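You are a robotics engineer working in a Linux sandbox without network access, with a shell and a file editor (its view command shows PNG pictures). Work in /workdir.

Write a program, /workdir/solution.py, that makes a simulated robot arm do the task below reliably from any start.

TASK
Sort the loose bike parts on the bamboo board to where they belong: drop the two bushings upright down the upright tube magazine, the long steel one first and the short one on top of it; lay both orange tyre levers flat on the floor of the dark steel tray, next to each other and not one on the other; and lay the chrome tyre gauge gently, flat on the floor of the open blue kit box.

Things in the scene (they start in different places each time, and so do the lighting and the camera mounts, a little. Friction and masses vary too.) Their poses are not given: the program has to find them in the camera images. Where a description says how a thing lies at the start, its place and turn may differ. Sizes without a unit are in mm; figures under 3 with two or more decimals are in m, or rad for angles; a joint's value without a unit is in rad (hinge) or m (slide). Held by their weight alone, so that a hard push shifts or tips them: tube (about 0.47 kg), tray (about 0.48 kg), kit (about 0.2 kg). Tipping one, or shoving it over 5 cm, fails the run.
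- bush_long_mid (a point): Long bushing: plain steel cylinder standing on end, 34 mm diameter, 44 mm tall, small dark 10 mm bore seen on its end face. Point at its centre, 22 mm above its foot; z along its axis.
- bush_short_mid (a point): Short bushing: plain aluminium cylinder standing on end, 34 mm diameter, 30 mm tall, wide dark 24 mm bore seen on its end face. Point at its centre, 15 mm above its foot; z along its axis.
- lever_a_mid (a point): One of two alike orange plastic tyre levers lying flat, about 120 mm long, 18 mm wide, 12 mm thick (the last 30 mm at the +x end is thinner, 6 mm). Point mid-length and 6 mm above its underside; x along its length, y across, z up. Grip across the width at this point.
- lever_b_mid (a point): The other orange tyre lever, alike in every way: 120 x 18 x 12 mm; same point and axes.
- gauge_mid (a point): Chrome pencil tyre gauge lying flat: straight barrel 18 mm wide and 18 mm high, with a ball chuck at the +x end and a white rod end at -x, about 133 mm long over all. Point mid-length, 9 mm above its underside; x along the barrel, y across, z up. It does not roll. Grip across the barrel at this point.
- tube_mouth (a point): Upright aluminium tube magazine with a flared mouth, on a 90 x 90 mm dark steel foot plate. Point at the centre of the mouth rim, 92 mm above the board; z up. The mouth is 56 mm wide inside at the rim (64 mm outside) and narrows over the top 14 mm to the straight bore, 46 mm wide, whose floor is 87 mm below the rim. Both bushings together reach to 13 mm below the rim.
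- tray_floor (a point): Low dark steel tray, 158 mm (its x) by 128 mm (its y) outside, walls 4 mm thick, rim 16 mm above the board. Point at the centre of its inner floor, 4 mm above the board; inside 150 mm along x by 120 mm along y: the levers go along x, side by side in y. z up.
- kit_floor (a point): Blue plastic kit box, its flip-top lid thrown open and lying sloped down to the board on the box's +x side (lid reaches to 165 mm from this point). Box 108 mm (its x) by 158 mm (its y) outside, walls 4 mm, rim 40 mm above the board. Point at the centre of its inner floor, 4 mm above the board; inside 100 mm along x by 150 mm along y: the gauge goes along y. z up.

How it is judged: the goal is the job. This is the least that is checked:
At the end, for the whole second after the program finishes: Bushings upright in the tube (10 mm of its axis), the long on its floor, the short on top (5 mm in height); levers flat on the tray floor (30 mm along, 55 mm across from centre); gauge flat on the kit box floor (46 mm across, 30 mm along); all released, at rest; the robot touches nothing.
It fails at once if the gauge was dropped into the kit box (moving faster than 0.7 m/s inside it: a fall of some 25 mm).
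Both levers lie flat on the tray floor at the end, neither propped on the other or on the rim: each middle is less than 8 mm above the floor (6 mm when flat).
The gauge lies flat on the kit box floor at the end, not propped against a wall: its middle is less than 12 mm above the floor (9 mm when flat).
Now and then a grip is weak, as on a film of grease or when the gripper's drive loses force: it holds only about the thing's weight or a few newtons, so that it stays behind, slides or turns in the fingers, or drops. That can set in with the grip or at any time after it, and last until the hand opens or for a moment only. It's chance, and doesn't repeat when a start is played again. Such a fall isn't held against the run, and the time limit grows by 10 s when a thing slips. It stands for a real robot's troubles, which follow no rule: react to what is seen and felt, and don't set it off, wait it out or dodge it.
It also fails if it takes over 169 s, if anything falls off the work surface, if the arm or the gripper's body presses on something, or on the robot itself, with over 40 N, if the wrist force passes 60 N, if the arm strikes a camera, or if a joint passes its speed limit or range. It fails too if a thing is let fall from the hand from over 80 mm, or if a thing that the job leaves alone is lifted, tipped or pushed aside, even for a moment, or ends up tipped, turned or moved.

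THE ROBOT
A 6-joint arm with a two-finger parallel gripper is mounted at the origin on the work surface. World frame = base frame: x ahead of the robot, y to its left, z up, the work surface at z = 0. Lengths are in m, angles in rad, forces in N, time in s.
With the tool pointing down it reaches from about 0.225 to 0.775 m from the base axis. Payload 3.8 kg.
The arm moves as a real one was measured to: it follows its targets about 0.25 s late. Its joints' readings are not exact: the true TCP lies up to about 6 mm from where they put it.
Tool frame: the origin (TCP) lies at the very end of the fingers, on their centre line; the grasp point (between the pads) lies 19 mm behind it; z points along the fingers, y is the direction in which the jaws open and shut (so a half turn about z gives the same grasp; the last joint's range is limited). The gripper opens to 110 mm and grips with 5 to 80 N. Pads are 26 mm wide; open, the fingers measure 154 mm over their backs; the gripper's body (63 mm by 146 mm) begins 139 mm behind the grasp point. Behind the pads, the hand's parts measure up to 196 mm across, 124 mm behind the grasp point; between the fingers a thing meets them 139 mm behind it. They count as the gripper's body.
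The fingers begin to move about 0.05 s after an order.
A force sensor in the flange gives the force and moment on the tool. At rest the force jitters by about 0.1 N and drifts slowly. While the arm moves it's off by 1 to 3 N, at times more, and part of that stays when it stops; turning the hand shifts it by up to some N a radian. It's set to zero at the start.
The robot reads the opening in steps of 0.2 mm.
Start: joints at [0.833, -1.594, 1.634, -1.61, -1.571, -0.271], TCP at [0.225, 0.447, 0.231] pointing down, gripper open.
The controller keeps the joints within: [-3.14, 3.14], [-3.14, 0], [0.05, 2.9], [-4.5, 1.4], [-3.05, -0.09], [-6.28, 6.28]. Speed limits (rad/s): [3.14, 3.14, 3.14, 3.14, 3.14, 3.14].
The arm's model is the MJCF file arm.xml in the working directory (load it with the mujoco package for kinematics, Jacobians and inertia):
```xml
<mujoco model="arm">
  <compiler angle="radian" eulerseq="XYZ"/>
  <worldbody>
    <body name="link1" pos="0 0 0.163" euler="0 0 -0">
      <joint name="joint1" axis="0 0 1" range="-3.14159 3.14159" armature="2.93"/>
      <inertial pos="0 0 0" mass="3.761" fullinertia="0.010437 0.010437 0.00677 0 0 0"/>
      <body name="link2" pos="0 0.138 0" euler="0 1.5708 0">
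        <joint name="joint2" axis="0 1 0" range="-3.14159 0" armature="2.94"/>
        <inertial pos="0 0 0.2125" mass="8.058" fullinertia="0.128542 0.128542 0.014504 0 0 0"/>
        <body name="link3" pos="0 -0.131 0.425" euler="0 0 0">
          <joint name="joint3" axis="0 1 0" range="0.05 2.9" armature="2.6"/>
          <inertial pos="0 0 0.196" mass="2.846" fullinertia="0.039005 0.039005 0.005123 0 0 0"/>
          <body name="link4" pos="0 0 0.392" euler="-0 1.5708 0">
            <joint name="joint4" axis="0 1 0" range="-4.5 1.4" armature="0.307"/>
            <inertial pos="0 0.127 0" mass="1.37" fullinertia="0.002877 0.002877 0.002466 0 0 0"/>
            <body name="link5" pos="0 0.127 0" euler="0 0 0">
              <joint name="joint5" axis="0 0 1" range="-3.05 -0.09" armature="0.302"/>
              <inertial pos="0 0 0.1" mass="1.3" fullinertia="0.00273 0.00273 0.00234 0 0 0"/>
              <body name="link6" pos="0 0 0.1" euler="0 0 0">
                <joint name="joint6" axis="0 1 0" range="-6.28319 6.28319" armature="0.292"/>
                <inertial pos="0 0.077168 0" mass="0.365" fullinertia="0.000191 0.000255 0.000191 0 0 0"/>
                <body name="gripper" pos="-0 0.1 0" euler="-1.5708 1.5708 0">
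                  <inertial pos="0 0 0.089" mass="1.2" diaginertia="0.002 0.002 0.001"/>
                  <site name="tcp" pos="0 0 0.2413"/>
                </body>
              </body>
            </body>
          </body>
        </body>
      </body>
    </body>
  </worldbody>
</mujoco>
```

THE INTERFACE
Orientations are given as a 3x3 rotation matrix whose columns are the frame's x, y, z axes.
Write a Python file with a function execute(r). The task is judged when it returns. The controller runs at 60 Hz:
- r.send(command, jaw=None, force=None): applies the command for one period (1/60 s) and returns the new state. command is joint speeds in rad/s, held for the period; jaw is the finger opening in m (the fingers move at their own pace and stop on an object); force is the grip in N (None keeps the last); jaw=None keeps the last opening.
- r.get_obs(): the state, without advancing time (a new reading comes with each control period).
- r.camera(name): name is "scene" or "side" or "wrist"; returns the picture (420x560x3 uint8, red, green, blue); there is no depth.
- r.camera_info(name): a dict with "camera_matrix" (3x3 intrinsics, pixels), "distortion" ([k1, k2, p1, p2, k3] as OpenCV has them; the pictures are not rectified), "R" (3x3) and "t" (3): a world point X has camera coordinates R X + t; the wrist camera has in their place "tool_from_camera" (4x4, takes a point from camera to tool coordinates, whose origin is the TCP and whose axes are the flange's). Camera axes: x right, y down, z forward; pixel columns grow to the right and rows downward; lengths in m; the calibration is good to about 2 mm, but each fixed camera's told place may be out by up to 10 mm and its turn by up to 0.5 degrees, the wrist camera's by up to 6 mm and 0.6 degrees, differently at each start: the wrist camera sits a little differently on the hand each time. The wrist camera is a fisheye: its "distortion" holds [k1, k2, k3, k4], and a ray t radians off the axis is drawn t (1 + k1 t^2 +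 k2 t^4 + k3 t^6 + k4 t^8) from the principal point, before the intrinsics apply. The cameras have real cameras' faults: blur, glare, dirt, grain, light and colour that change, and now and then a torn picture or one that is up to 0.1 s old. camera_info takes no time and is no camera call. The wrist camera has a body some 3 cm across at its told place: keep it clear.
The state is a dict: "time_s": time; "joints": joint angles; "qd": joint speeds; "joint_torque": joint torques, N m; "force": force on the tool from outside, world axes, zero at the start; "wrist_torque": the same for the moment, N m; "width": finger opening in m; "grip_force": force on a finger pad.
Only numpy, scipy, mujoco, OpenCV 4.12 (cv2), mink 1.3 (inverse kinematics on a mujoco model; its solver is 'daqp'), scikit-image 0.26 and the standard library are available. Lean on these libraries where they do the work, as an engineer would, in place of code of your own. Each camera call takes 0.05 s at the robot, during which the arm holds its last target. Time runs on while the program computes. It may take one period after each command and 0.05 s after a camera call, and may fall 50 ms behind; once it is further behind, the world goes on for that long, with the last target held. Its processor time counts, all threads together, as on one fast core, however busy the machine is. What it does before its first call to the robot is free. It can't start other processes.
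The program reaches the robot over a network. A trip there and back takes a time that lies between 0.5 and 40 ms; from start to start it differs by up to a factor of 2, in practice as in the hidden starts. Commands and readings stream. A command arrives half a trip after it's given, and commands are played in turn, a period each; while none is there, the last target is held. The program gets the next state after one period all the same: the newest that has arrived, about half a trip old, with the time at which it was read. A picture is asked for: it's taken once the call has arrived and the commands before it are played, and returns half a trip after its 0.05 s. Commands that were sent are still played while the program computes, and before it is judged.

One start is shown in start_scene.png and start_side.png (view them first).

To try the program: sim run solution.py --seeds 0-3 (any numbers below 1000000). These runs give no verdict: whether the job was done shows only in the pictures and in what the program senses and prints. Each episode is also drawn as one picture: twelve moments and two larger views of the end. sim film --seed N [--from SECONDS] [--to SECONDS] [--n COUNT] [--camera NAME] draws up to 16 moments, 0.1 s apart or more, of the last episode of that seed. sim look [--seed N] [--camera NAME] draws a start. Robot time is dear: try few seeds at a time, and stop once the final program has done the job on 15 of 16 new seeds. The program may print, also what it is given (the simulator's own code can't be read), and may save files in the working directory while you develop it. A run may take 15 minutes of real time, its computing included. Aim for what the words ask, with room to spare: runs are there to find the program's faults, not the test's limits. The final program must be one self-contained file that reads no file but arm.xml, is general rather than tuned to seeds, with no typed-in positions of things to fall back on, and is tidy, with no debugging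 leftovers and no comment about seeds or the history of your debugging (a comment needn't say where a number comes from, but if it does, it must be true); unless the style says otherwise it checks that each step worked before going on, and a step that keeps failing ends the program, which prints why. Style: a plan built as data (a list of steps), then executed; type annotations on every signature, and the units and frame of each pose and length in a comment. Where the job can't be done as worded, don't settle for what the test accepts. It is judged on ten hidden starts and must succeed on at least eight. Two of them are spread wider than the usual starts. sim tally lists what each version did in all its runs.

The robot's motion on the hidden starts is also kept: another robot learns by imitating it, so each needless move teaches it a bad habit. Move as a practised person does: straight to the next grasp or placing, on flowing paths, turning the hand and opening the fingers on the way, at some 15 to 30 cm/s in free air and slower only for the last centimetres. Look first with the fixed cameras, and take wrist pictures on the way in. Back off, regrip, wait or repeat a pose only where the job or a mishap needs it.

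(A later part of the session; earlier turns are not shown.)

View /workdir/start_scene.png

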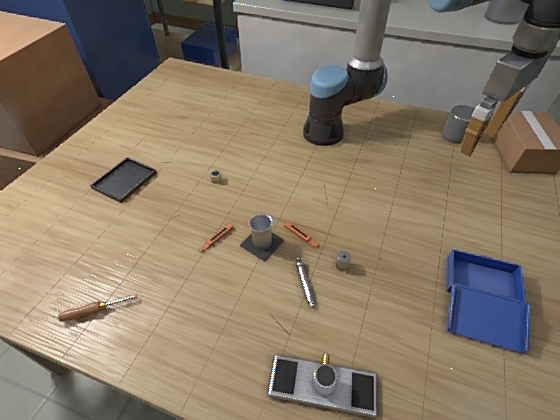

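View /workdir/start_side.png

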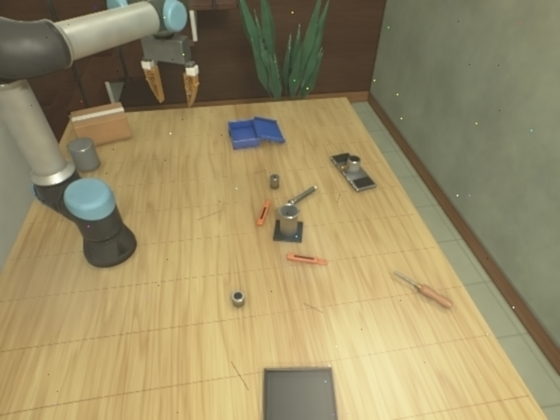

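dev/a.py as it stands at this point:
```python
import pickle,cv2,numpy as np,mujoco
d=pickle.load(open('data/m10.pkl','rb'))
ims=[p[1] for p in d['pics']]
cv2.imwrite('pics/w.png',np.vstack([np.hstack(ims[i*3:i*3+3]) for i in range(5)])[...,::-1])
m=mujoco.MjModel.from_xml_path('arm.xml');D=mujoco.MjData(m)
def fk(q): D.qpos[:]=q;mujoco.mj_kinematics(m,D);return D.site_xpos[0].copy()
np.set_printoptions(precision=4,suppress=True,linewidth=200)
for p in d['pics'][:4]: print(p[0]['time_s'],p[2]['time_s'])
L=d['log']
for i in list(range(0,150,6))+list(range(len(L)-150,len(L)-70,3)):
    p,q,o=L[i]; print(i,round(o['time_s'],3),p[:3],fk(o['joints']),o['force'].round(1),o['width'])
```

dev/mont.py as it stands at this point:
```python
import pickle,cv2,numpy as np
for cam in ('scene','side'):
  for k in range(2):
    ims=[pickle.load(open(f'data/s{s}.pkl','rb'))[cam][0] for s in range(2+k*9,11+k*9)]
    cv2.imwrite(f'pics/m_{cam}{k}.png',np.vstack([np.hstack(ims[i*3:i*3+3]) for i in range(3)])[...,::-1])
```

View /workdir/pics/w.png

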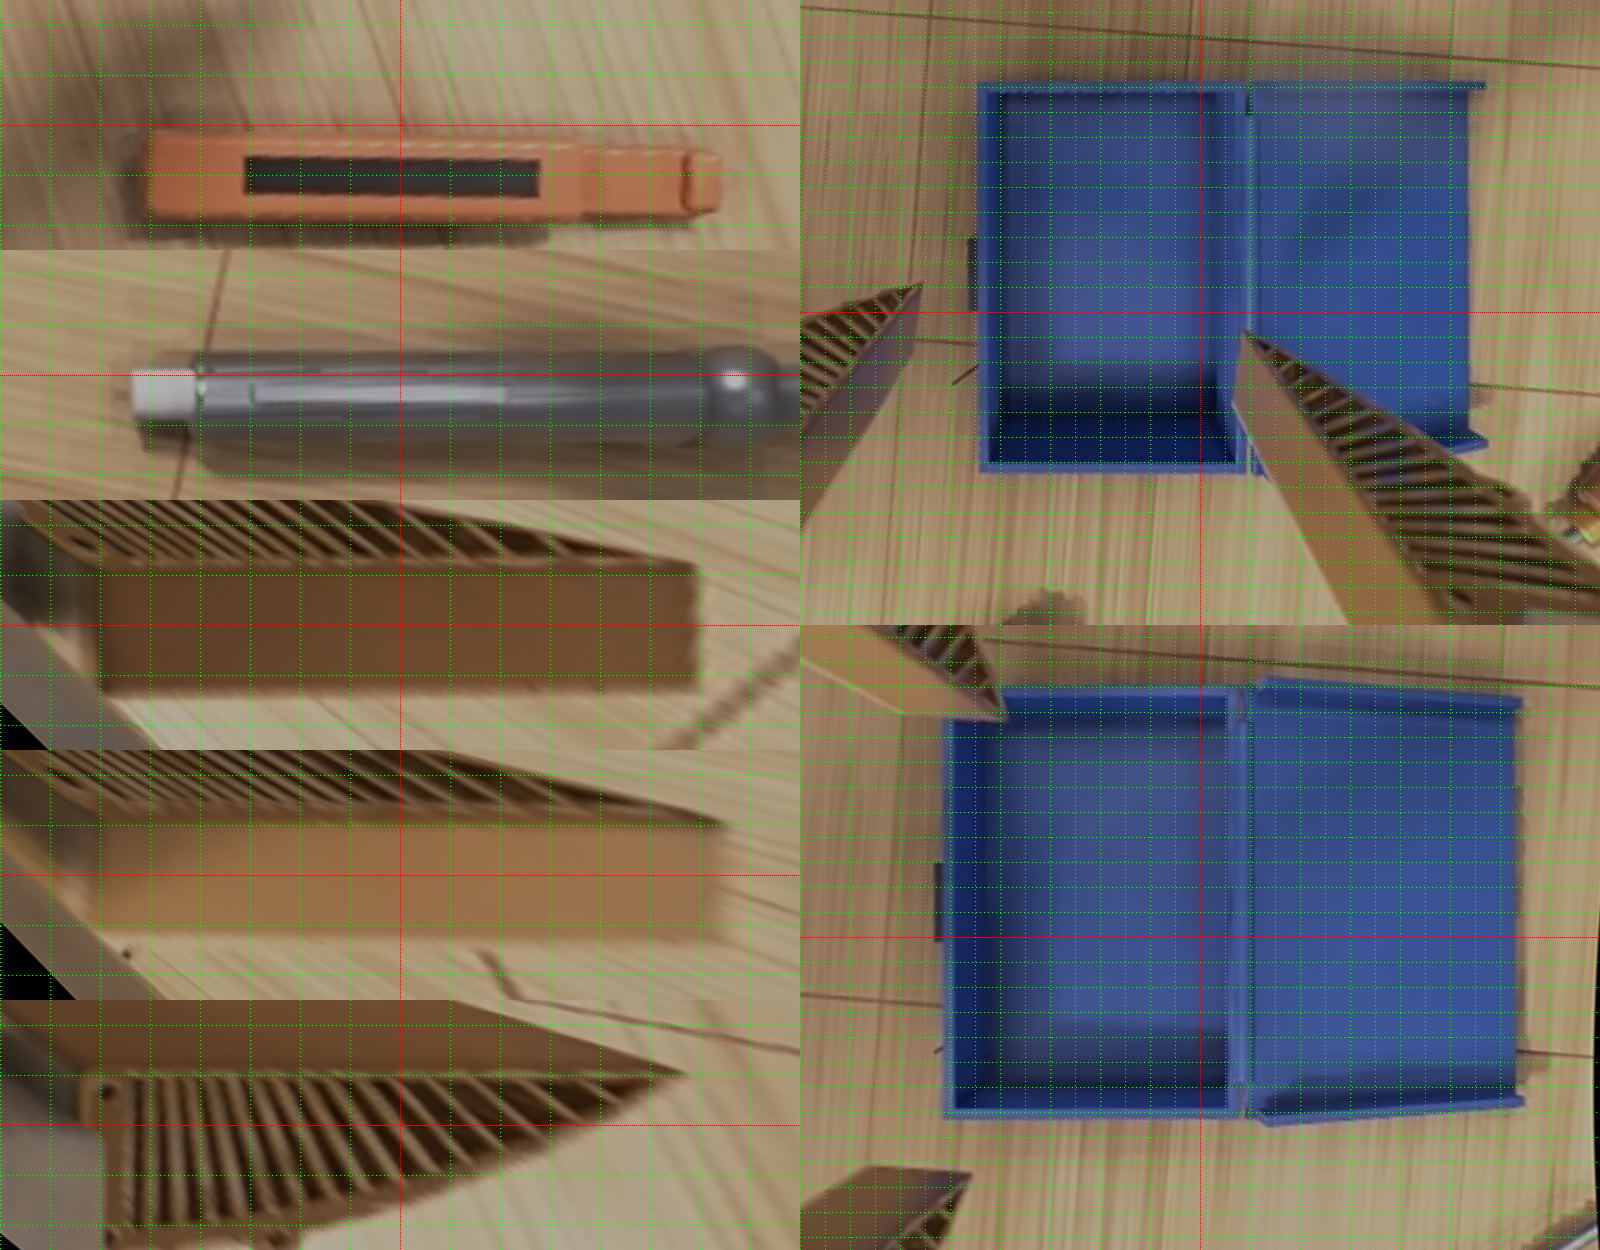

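```bash
cd /workdir; cat > dev/vis.py <<'E'
"""Sort bike parts: bushings into the tube, tyre levers into the tray, the gauge into the kit box.

The fixed cameras find every thing; a list of steps is planned from that and executed. On the way in
to each grasp and placing, outline models are fitted to wrist pictures and the path is bent to suit.

Lengths are in m, angles in rad, times in s and forces in N; "px" marks pixels. Frames:
  world  the robot's base: x ahead, y left, z up from the board
  tool   origin at the finger tips (TCP), z along the fingers, y the way the jaws move
  thing  origin at the middle of a thing's underside, z up
A Pose is [x, y, z, yaw] of a thing's frame, in the world unless a comment says otherwise.
"""
import itertools
from dataclasses import dataclass, field, replace
from typing import Any, Callable, Optional, Sequence

import cv2
import mink
import mujoco
import numpy as np
from scipy.spatial import cKDTree
from scipy.spatial.transform import Rotation

Array = np.ndarray
Pose = np.ndarray

cv2.setNumThreads(1)


class Failure(Exception):
    """A step did not work; the message says why."""


# ------------------------------------------------------------------------------------------ geometry

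def wrap(angle: float, period: float = 2 * np.pi) -> float:
    return (angle + period / 2) % period - period / 2


def frame(pose: Pose) -> Array:
    """The 4x4 matrix of a pose."""
    c, s = np.cos(pose[3]), np.sin(pose[3])
    return np.array([[c, -s, 0, pose[0]], [s, c, 0, pose[1]], [0, 0, 1, pose[2]], [0, 0, 0, 1]])


def moved(matrix: Array, points: Array) -> Array:
    return points @ matrix[:3, :3].T + matrix[:3, 3]


def box(x0: float, x1: float, width: float, z0: float, z1: float) -> Array:
    return np.array(list(itertools.product((x0, x1), (-width / 2, width / 2), (z0, z1))))


def rings(radius: float, *heights: float) -> Array:
    """Circles about the z axis."""
    turn = np.linspace(0, 2 * np.pi, 28, endpoint=False)
    return np.array([(radius * np.cos(a), radius * np.sin(a), z) for z in heights for a in turn])


def rod(radius: float, height: float, *ends: float) -> Array:
    """Circles about a line along x at the given height."""
    return rings(radius, *ends)[:, ::-1] + (0, 0, height)


# How a patch differs from what lies around it: weights on its relative excess of red, green and blue,
# and on the size of the brightness step whatever its sign.
GREY = (-3.5, 0.0, 3.5, 1.0)
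ORANGE = (6.5, -7.0, 0.5, 0.0)
BLUE = (-1.5, 0.0, 1.5, 0.0)
DARK = (-1.0, -1.0, -1.0, 0.0)
STEP = (0.0, 0.0, 0.0, 3.0)
AMBER = (2.0, 0.0, -2.0, 3.0)


@dataclass(frozen=True, eq=False)
class Patch:
    """A convex piece of a thing, whose outline shows in pictures."""
    points: Array                       # m, thing frame
    contrast: Optional[tuple]           # None: the piece only hides others
    solid: bool = True                  # solids hide each other's outlines; marks are always seen


@dataclass(frozen=True, eq=False)
class Shape:
    name: str
    size: tuple[float, float, float]    # m, along the thing's x, y, z
    patches: tuple[Patch, ...]
    period: float = 2 * np.pi           # rad of yaw after which it looks the same; 0 if round


def bushing(name: str, height: float, bore: float) -> Shape:
    return Shape(name, (0.034, 0.034, height), (
        Patch(rings(0.017, 0, height), None),
        Patch(rings(0.017, height), GREY, False),
        Patch(rings(bore / 2, height), DARK, False)), 0.0)


LONG = bushing("long bushing", 0.044, 0.010)
SHORT = bushing("short bushing", 0.030, 0.024)
LEVER = Shape("tyre lever", (0.120, 0.018, 0.012), (
    Patch(box(-0.060, 0.030, 0.018, 0.001, 0.011), ORANGE),
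    Patch(box(0.025, 0.058, 0.014, 0.001, 0.007), ORANGE),
    Patch(box(-0.040, 0.020, 0.008, 0.012, 0.012), DARK, False)))
GAUGE = Shape("tyre gauge", (0.133, 0.018, 0.018), (
    Patch(rod(0.009, 0.009, -0.0545, 0.059), GREY),
    Patch(rod(0.005, 0.009, -0.0665, -0.050), GREY),
    Patch(rod(0.005, 0.015, 0.055, 0.0665), GREY)))
TUBE = Shape("tube", (0.090, 0.090, 0.092), (
    Patch(box(-0.045, 0.045, 0.090, 0, 0.005), GREY),
    Patch(np.vstack([rings(0.027, 0.005), rings(0.033, 0.092)]), None),
    Patch(rings(0.032, 0.092), GREY, False),
    Patch(rings(0.028, 0.092), STEP, False)), np.pi / 2)
TRAY = Shape("tray", (0.158, 0.128, 0.016), (Patch(box(-0.079, 0.079, 0.128, 0, 0.016), GREY),), np.pi)
KIT = Shape("kit box", (0.108, 0.158, 0.040), (
    Patch(box(-0.054, 0.054, 0.158, 0, 0.040), BLUE),
    Patch(np.vstack([box(0.050, 0.058, 0.158, 0.036, 0.046), box(0.163, 0.165, 0.158, 0, 0.006)]), BLUE),
    Patch(box(-0.050, 0.050, 0.150, 0.040, 0.040), DARK, False)))

# A finger's profile: m behind its tip, and its thickness there in m.
FINGER = np.array([(0.0, 0.0005), (0.020, 0.010), (0.040, 0.019), (0.060, 0.026), (0.085, 0.032), (0.120, 0.034)])
PAD = 0.026  # m, width of a finger


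def finger(side: int, width: float, profile: Array = FINGER, grow: float = 0.0) -> Array:
    """Corners (m, tool frame) of one finger at a jaw opening, grown by a margin."""
    return np.array([(x * (PAD / 2 + grow), side * (width / 2 + y), grow - back)
                     for back, thick in profile for x in (-1, 1) for y in (-grow, thick + grow)])


# -------------------------------------------------------------------------------------------- vision

class View:
    """A picture, its camera's place, and a mask of the pixels that other things cover."""

    def __init__(self, picture: Array, info: dict, camera_from_world: Array) -> None:
        self.picture = cv2.GaussianBlur(picture.astype(np.float32), (0, 0), 0.7)
        self.free = np.ones(picture.shape[:2], np.uint8)
        self.info = info
        self.camera_from_world = camera_from_world

    def project(self, points: Array) -> Array:
        """World points (..., 3) to px (..., 2)."""
        local = moved(self.camera_from_world, points)
        ray = local[..., :2] / np.maximum(local[..., 2:], 0.01)
        r = np.hypot(ray[..., :1], ray[..., 1:]) + 1e-12
        drawn = np.arctan(r) if "tool_from_camera" in self.info else r
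        k1, k2 = self.info["distortion"][:2]
        matrix = self.info["camera_matrix"]
        return ray * (drawn / r * (1 + drawn ** 2 * (k1 + k2 * drawn ** 2))) * matrix.diagonal()[:2] + matrix[:2, 2]

    def hide(self, points: Array, margin: int) -> None:
        """Mask the convex hull of world points, with a margin in px."""
        hull = cv2.convexHull(self.project(points).round().astype(np.int32))
        cv2.fillConvexPoly(self.free, hull, 0)
        cv2.polylines(self.free, [hull], True, 0, 2 * margin + 1)

    def hide_thing(self, shape: Shape, pose: Pose, margin: int) -> None:
        for patch in shape.patches:
            if patch.solid:
                self.hide(moved(frame(pose), patch.points), margin)


def sample(image: Array, pixels: Array) -> Array:
    return cv2.remap(image, pixels.astype(np.float32), None, cv2.INTER_LINEAR)


@dataclass
class Outline:
    """Samples along the edges that a thing should show in a view."""
    pixels: Array       # (n, 2) px
    normals: Array      # (n, 2) outward unit vectors in the picture
    jacobian: Array     # (n, 2, 4) px per m or rad of the pose
    contrast: Array     # (n, 4)

    def agreement(self, inside: Array, outside: Array) -> Array:
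        """How well colour pairs (n, m, 3) match the expected contrast: (n, m), from -1 to 1."""
        excess = (inside - outside) / ((inside + outside) / 2 + 12)
        signed = (excess @ self.contrast[:, :3, None])[..., 0]
        return np.tanh(signed + np.abs(excess[..., 1]) * self.contrast[:, 3:])


def outline(view: View, shape: Shape, pose: Pose, count: int) -> Outline:
    """About `count` samples round each patch, less those that the thing itself hides."""
    hulls = []
    for patch in shape.patches:
        points = moved(frame(pose), patch.points)
        pixels = view.project(points).astype(np.float32)
        order = cv2.convexHull(pixels, returnPoints=False)[:, 0]
        order = np.append(order, order[0])
        sides = np.diff(pixels[order], axis=0)
        lengths = np.hypot(*sides.T) + 1e-6
        hulls.append((patch, points[order], pixels[order[:-1]], sides[:, ::-1] * (1, -1) / lengths[:, None], lengths))
    rows = []
    for patch, points, _, normals, lengths in hulls:
        if patch.contrast is None:
            continue
        share = np.append(0, np.cumsum(lengths ** 0.7))     # short sides get more than their share
        place = np.interp((np.arange(count) + 0.5) / count * share[-1], share, np.arange(len(share)))
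        side = place.astype(int)
        spots = points[side] + (place - side)[:, None] * (points[side + 1] - points[side])
        pixels = view.project(spots)
        seen = np.ones(count, bool)
        for other, _, corners, other_normals, _ in hulls:
            if other is not patch and other.solid and patch.solid:
                seen &= (pixels @ other_normals.T - (corners * other_normals).sum(1)).max(1) > 0
        rows.append(np.hstack([spots, normals[side], np.tile(patch.contrast, (count, 1))])[seen])
    spots, normals, contrast = np.split(np.vstack(rows), (3, 5), axis=1)
    nudges = np.zeros((len(spots), 5, 3))
    nudges[:, 1:4] = np.eye(3)
    nudges[:, 4, :2] = (spots[:, :2] - pose[:2])[:, ::-1] * (-1, 1)
    pixels = view.project(spots[:, None] + 1e-4 * nudges)
    jacobian = (pixels[:, 1:] - pixels[:, :1]).transpose(0, 2, 1) / 1e-4
    return Outline(pixels[:, 0], normals, jacobian, contrast.astype(np.float32))


def search(view: View, shape: Shape, guess: Pose, reach: float, turns: Sequence[float]) -> tuple[float, Pose]:
    """The best score (up to 1) and pose among level shifts up to `reach` m and turns from a guess."""
    pitch = 0.003  # m
    steps = np.arange(-round(reach / pitch), round(reach / pitch) + 1) * pitch
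    shifts = np.array(list(itertools.product(steps, steps)), np.float32)
    best = (-1.0, guess)
    for turn in turns:
        pose = guess + (0, 0, 0, turn)
        edge = outline(view, shape, pose, 28)
        pixels = edge.pixels[:, None].astype(np.float32) + shifts @ edge.jacobian[..., :2].astype(np.float32).mT
        span = (edge.normals[:, None] * max(1.3, 0.7 * pitch * np.abs(edge.jacobian[..., :2]).max())).astype(np.float32)
        free = sample(view.free, pixels)
        agreement = edge.agreement(sample(view.picture, pixels - span), sample(view.picture, pixels + span))
        scores = (agreement * free).sum(0) / np.maximum(free.sum(0), 0.75 * len(free))
        if scores.max() > best[0]:
            best = (float(scores.max()), pose + (*shifts[scores.argmax()], 0, 0))
    return best


def refine(view: View, shape: Shape, guess: Pose, height_doubt: float) -> tuple[float, Pose]:
    """Fit the outline to the nearest edges. The guess's height is taken as good to `height_doubt` m."""
    prior = np.array([0.01, 0.01, height_doubt, 0.2 if shape.period else 1e-4]) ** -2.0
    pose = guess.copy()
    along = np.arange(-7, 7.1, 0.5)  # px across the edge
    offsets = along[4:-4]
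    for window in (4.0, 2.5, 1.5, 1.2):  # px
        edge = outline(view, shape, pose, 72)
        pixels = edge.pixels[:, None] + along[:, None] * edge.normals[:, None]
        colours = sample(view.picture, pixels)
        fitting = np.maximum(edge.agreement(colours[:, :-8], colours[:, 8:]), 0) * sample(view.free, pixels[:, 4:-4])
        steepness = np.linalg.norm(colours[:, 3:-5] - colours[:, 5:-3], axis=2)
        peak = (steepness * fitting * np.exp(-0.5 * (offsets / window) ** 2)).argmax(1)
        near = steepness ** 2 * (np.abs(offsets - offsets[peak, None]) < 1.1) + 1e-9
        misses = (near * offsets).sum(1) / near.sum(1)
        slopes = np.einsum("ni,nij->nj", edge.normals, edge.jacobian)
        change = np.zeros(4)
        for scale in (window, window / 2, 0.5):  # px
            weights = fitting[np.arange(len(peak)), peak] / (1 + ((misses - slopes @ change) / scale) ** 2)
            change = np.linalg.solve(slopes.T * weights @ slopes + np.diag(prior),
                                     slopes.T @ (weights * misses) + prior * (guess - pose))
        pose += change
    return search(view, shape, pose, 0.0, (0.0,))


CELL = 0.004                     # m per cell of a top view of the board
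BOARD = np.stack(np.meshgrid(np.arange(0.08, 0.92, CELL), np.arange(-0.84, 0.84, CELL), 0.0, indexing="ij"),
                 axis=-1)[:, :, 0].astype(np.float32)  # m, world: the cells of the board ahead of the robot
REACH = (0.20, 0.80)             # m from the base axis within which things are looked for


class Survey:
    """Finds things anywhere within reach in the fixed cameras' views, masking each one once found."""

    def __init__(self, views: Sequence[View]) -> None:
        self.views = views
        self.excess = []    # per view: each pixel's log colour less that of the board around it
        self.maps = []      # per view: px of each cell, and px per m of height
        for view in views:
            coarse = cv2.medianBlur(view.picture[2::4, 2::4].astype(np.uint8), 41)
            self.excess.append(np.log((view.picture + 12) / (cv2.resize(coarse, view.free.shape[::-1]) + np.float32(12))))
            ground = view.project(BOARD)
            self.maps.append((ground, (view.project(BOARD + (0, 0, 0.05)) - ground) / 0.05))

    def proposals(self, shape: Shape, count: int) -> list[Pose]:
        """The places where a blob of the thing's colour and size stands out most."""
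        contrast = np.float32(next(p.contrast for p in shape.patches if p.contrast))
        round_top = shape is TUBE or not shape.period
        height = shape.size[2] * (1.0 if round_top else 0.6)
        evidence, seen = 0.0, 0.0
        for view, excess, (ground, rise) in zip(self.views, self.excess, self.maps):
            pixels = ground + height * rise
            evidence += sample(np.tanh(excess @ contrast[:3] + 0.5 * contrast[3] * np.abs(excess[..., 1])) * view.free, pixels)
            seen += sample(view.free, pixels)
        evidence = (evidence / np.maximum(seen, 1.4)).astype(np.float32)
        length, width = {TUBE: (0.064, 0.064), KIT: (0.219, 0.158)}.get(shape, shape.size[:2])
        cells = np.arange(-(n := int(np.hypot(length, width) / 2 / CELL) + 5), n + 1) * CELL
        x, y = np.meshgrid(cells, cells, indexing="ij")
        yaws = np.arange(1 if round_top else 12) * np.pi / 12
        responses = []
        for yaw in yaws:
            c, s = np.cos(yaw), np.sin(yaw)
            beyond = (np.hypot(x, y) - width / 2 if round_top else
                      np.maximum(np.abs(c * x + s * y) - length / 2, np.abs(c * y - s * x) - width / 2))
            inside, around = beyond < 0, (beyond > 0.004) & (beyond < 0.018)
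            responses.append(cv2.filter2D(evidence, -1, np.float32(inside / inside.sum() - around / around.sum())))
        radius = np.hypot(BOARD[..., 0], BOARD[..., 1])
        strength = np.max(responses, axis=0) * ((radius > REACH[0]) & (radius < REACH[1] + 0.06 * (shape is KIT)))
        poses = []
        for _ in range(count):
            i, j = np.unravel_index(strength.argmax(), strength.shape)
            cv2.circle(strength, (int(j), int(i)), int(max(0.03, 0.4 * length) / CELL), -1.0, -1)
            yaw = yaws[np.argmax([response[i, j] for response in responses])]
            for flip in (0, np.pi) if shape.period > np.pi else (0,):
                middle = frame(np.append(BOARD[i, j], yaw + flip))
                poses.append(np.append(moved(middle, np.array([-0.0555 * (shape is KIT), 0, 0])), yaw + flip))
        return poses

    def assess(self, shape: Shape, guess: Pose) -> tuple[float, Pose, list[Pose]]:
        """Fit the thing near a guess in each view: the joint score and pose, and each view's own pose."""
        turns = np.arange(6) * np.pi / 12 if shape is TUBE else (-0.12, 0, 0.12) if shape.period else (0,)
        fits = [search(view, shape, guess, 0.015, turns) for view in self.views]
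        scores = np.array([max(score, 1e-3) for score, _ in fits])
        poses = np.array([pose for _, pose in fits])
        pose = np.average(poses, axis=0, weights=scores ** 2)
        if shape is TUBE:
            pose[3] = poses[scores.argmax(), 3]
        return float(scores.mean()), pose, list(poses)

    def find(self, shape: Shape) -> tuple[float, Pose]:
        fits = sorted((self.assess(shape, guess) for guess in self.proposals(shape, 1 if shape is KIT else 4)), key=lambda f: -f[0])
        self.fits = fits
        score, pose, each = fits[0]
        for view, own in zip(self.views, each):
            view.hide_thing(shape, own, 1)
        return score, pose
E
cat > dev/t1.py <<'E'
import sys,pickle,time;sys.path.insert(0,'dev')
from vis import *
out=[]
for s in range(20):
    d=pickle.load(open(f'data/s{s}.pkl','rb'));t=time.process_time()
    vs=[]
    for c in('scene','side'):
        i=d[c+'_info'];T=np.eye(4);T[:3,:3]=i['R'];T[:3,3]=i['t'];vs.append(View(np.median(d[c],0),i,T))
    S=Survey(vs);ims=[cv2.resize(d[c][0],None,fx=1.5,fy=1.5) for c in('scene','side')];txt=''
    for sh in(KIT,TRAY,TUBE,LEVER,LEVER,GAUGE,SHORT,LONG):
        sc,p=S.find(sh);e=S.fits[0][2]
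        o=[f[0] for f in S.fits if np.linalg.norm(f[1][:2]-p[:2])>.03]
        txt+=f' |{sh.name[-5:] if sh.period else sh.name[:5]} {sc:.2f}/{max(o+[0]):.2f} d{np.linalg.norm(e[0][:2]-e[1][:2])*1e3:2.0f} r{np.hypot(*p[:2]):.2f}'
        for v,im,q in zip(vs,ims,e):
            for u in outline(v,sh,q,30).pixels: cv2.circle(im,tuple((u*1.5+.25).round().astype(int)),0,(255,0,0) if sh is LONG else (0,255,0),-1)
    print(s,f'{time.process_time()-t:.1f}',txt);out.append(ims[0][170:550,110:780])
for k in range(2): cv2.imwrite(f'pics/d{k}.png',np.vstack([np.hstack((out+out)[k*12+i*3:k*12+i*3+3]) for i in range(4-k)])[...,::-1])
E
OPENBLAS_NUM_THREADS=1 python dev/t1.py
```

```text
0 0.5  |t box 0.60/0.35 d 9 r0.62 |tray 0.70/0.47 d13 r0.71 |tube 0.68/0.20 d 8 r0.70 |lever 0.62/0.52 d 6 r0.66 |lever 0.52/0.34 d15 r0.61 |gauge 0.60/0.37 d 9 r0.57 |short 0.82/0.39 d12 r0.47 |long  0.60/0.25 d 9 r0.43
1 0.5  |t box 0.58/0.31 d13 r0.65 |tray 0.62/0.21 d 4 r0.63 |tube 0.68/0.31 d11 r0.58 |lever 0.71/0.67 d17 r0.67 |lever 0.67/0.36 d13 r0.55 |gauge 0.52/0.42 d13 r0.44 |short 0.76/0.46 d15 r0.55 |long  0.70/0.19 d13 r0.62
2 0.5  |t box 0.53/0.28 d15 r0.64 |tray 0.65/0.22 d12 r0.56 |tube 0.66/0.28 d18 r0.71 |lever 0.72/0.65 d13 r0.46 |lever 0.65/0.38 d 9 r0.71 |gauge 0.61/0.38 d 9 r0.49 |short 0.82/0.48 d 8 r0.70 |long  0.60/0.28 d 7 r0.60
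3 0.5  |t box 0.57/0.30 d 0 r0.69 |tray 0.52/0.25 d 4 r0.66 |tube 0.63/0.18 d 9 r0.58 |lever 0.70/0.59 d 9 r0.45 |lever 0.59/0.35 d12 r0.51 |gauge 0.63/0.49 d 3 r0.61 |short 0.72/0.43 d12 r0.64 |long  0.70/0.19 d 9 r0.72
4 0.5  |t box 0.59/0.36 d 3 r0.71 |tray 0.68/0.33 d17 r0.57 |tube 0.65/0.19 d 6 r0.62 |lever 0.70/0.64 d 3 r0.51 |lever 0.64/0.28 d 8 r0.54 |gauge 0.66/0.40 d 7 r0.62 |short 0.80/0.29 d 6 r0.47 |long  0.62/0.26 d23 r0.68
5 0.5  |t box 0.52/0.35 d 7 r0.67 |tray 0.64/0.23 d 3 r0.71 |tube 0.68/0.22 d15 r0.61 |lever 0.75/0.71 d 9 r0.53 |lever 0.71/0.37 d12 r0.47 |gauge 0.57/0.43 d18 r0.71 |short 0.75/0.31 d12 r0.57 |long  0.76/0.30 d 9 r0.62
6 0.5  |t box 0.56/0.33 d 9 r0.61 |tray 0.68/0.21 d 6 r0.72 |tube 0.61/0.22 d 9 r0.71 |lever 0.72/0.69 d 9 r0.44 |lever 0.69/0.40 d 7 r0.70 |gauge 0.55/0.30 d 7 r0.52 |short 0.75/0.36 d 6 r0.44 |long  0.71/0.31 d 8 r0.66
7 0.5  |t box 0.53/0.24 d 9 r0.64 |tray 0.66/0.33 d 9 r0.66 |tube 0.59/0.17 d 4 r0.66 |lever 0.68/0.55 d 3 r0.47 |lever 0.55/0.38 d 6 r0.58 |gauge 0.57/0.35 d 7 r0.59 |short 0.77/0.40 d 3 r0.45 |long  0.76/0.23 d 3 r0.66
8 0.5  |t box 0.51/0.31 d11 r0.65 |tray 0.60/0.21 d15 r0.67 |tube 0.64/0.21 d19 r0.65 |lever 0.71/0.64 d19 r0.49 |lever 0.64/0.31 d15 r0.62 |gauge 0.58/0.44 d20 r0.49 |short 0.70/0.40 d15 r0.47 |long  0.65/0.20 d17 r0.64
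9 0.5  |t box 0.52/0.31 d 6 r0.67 |tray 0.66/0.33 d11 r0.66 |tube 0.69/0.25 d 6 r0.66 |lever 0.63/0.56 d 7 r0.58 |lever 0.56/0.40 d13 r0.44 |gauge 0.60/0.34 d 9 r0.58 |short 0.76/0.34 d 7 r0.46 |long  0.78/0.25 d 4 r0.48
10 0.5  |t box 0.40/0.30 d 3 r0.69 |tray 0.64/0.20 d12 r0.71 |tube 0.69/0.18 d13 r0.67 |lever 0.65/0.55 d13 r0.67 |lever 0.55/0.27 d13 r0.46 |gauge 0.55/0.36 d 9 r0.47 |short 0.78/0.43 d 8 r0.59 |long  0.68/0.31 d 7 r0.53
11 0.5  |t box 0.56/0.40 d16 r0.54 |tray 0.64/0.22 d28 r0.57 |tube 0.68/0.16 d11 r0.70 |lever 0.69/0.66 d16 r0.43 |lever 0.66/0.46 d13 r0.62 |gauge 0.64/0.48 d17 r0.49 |short 0.76/0.36 d16 r0.58 |long  0.76/0.34 d13 r0.49
12 0.5  |t box 0.41/0.25 d13 r0.67 |tray 0.66/0.19 d16 r0.59 |tube 0.52/0.21 d28 r0.69 |lever 0.69/0.63 d15 r0.44 |lever 0.63/0.40 d18 r0.52 |gauge 0.59/0.32 d21 r0.64 |short 0.77/0.54 d16 r0.72 |long  0.80/0.45 d12 r0.61
13 0.5  |t box 0.61/0.33 d 3 r0.58 |tray 0.74/0.22 d 3 r0.61 |tube 0.69/0.26 d 7 r0.68 |lever 0.61/0.59 d15 r0.46 |lever 0.59/0.38 d 7 r0.65 |gauge 0.59/0.35 d15 r0.47 |short 0.82/0.39 d 0 r0.71 |long  0.62/0.19 d 3 r0.43
14 0.5  |t box 0.52/0.25 d15 r0.65 |tray 0.63/0.24 d12 r0.66 |tube 0.67/0.23 d16 r0.71 |lever 0.68/0.64 d16 r0.58 |lever 0.64/0.27 d18 r0.43 |gauge 0.61/0.37 d12 r0.69 |short 0.77/0.43 d13 r0.68 |long  0.72/0.26 d16 r0.56
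15 0.5  |t box 0.54/0.38 d 0 r0.66 |tray 0.54/0.25 d 8 r0.65 |tube 0.65/0.24 d13 r0.63 |lever 0.72/0.71 d 4 r0.46 |lever 0.71/0.42 d 6 r0.66 |gauge 0.58/0.32 d 3 r0.67 |short 0.77/0.38 d 7 r0.49 |long  0.62/0.27 d 7 r0.53
16 0.5  |t box 0.48/0.22 d26 r0.63 |tray 0.61/0.23 d 3 r0.59 |tube 0.44/0.18 d11 r0.71 |lever 0.68/0.60 d22 r0.51 |lever 0.60/0.33 d15 r0.43 |gauge 0.56/0.35 d 6 r0.47 |short 0.73/0.34 d13 r0.71 |long  0.78/0.18 d22 r0.72
17 0.5  |t box 0.51/0.34 d12 r0.64 |tray 0.60/0.22 d17 r0.54 |tube 0.67/0.30 d16 r0.68 |lever 0.74/0.56 d13 r0.52 |lever 0.56/0.31 d15 r0.67 |gauge 0.54/0.44 d 9 r0.51 |short 0.80/0.40 d15 r0.54 |long  0.76/0.28 d15 r0.61
18 0.5  |t box 0.47/0.32 d 3 r0.60 |tray 0.61/0.36 d12 r0.70 |tube 0.62/0.31 d11 r0.62 |lever 0.64/0.58 d12 r0.45 |lever 0.58/0.33 d13 r0.71 |gauge 0.60/0.43 d 9 r0.58 |short 0.68/0.42 d15 r0.54 |long  0.74/0.32 d 6 r0.65
19 0.5  |t box 0.58/0.24 d 9 r0.56 |tray 0.65/0.23 d11 r0.67 |tube 0.63/0.18 d 7 r0.67 |lever 0.72/0.71 d12 r0.45 |lever 0.71/0.44 d 9 r0.65 |gauge 0.62/0.47 d13 r0.54 |short 0.79/0.47 d 9 r0.60 |long  0.70/0.16 d12 r0.50
```

View /workdir/pics/d0.png

View /workdir/pics/d1.png

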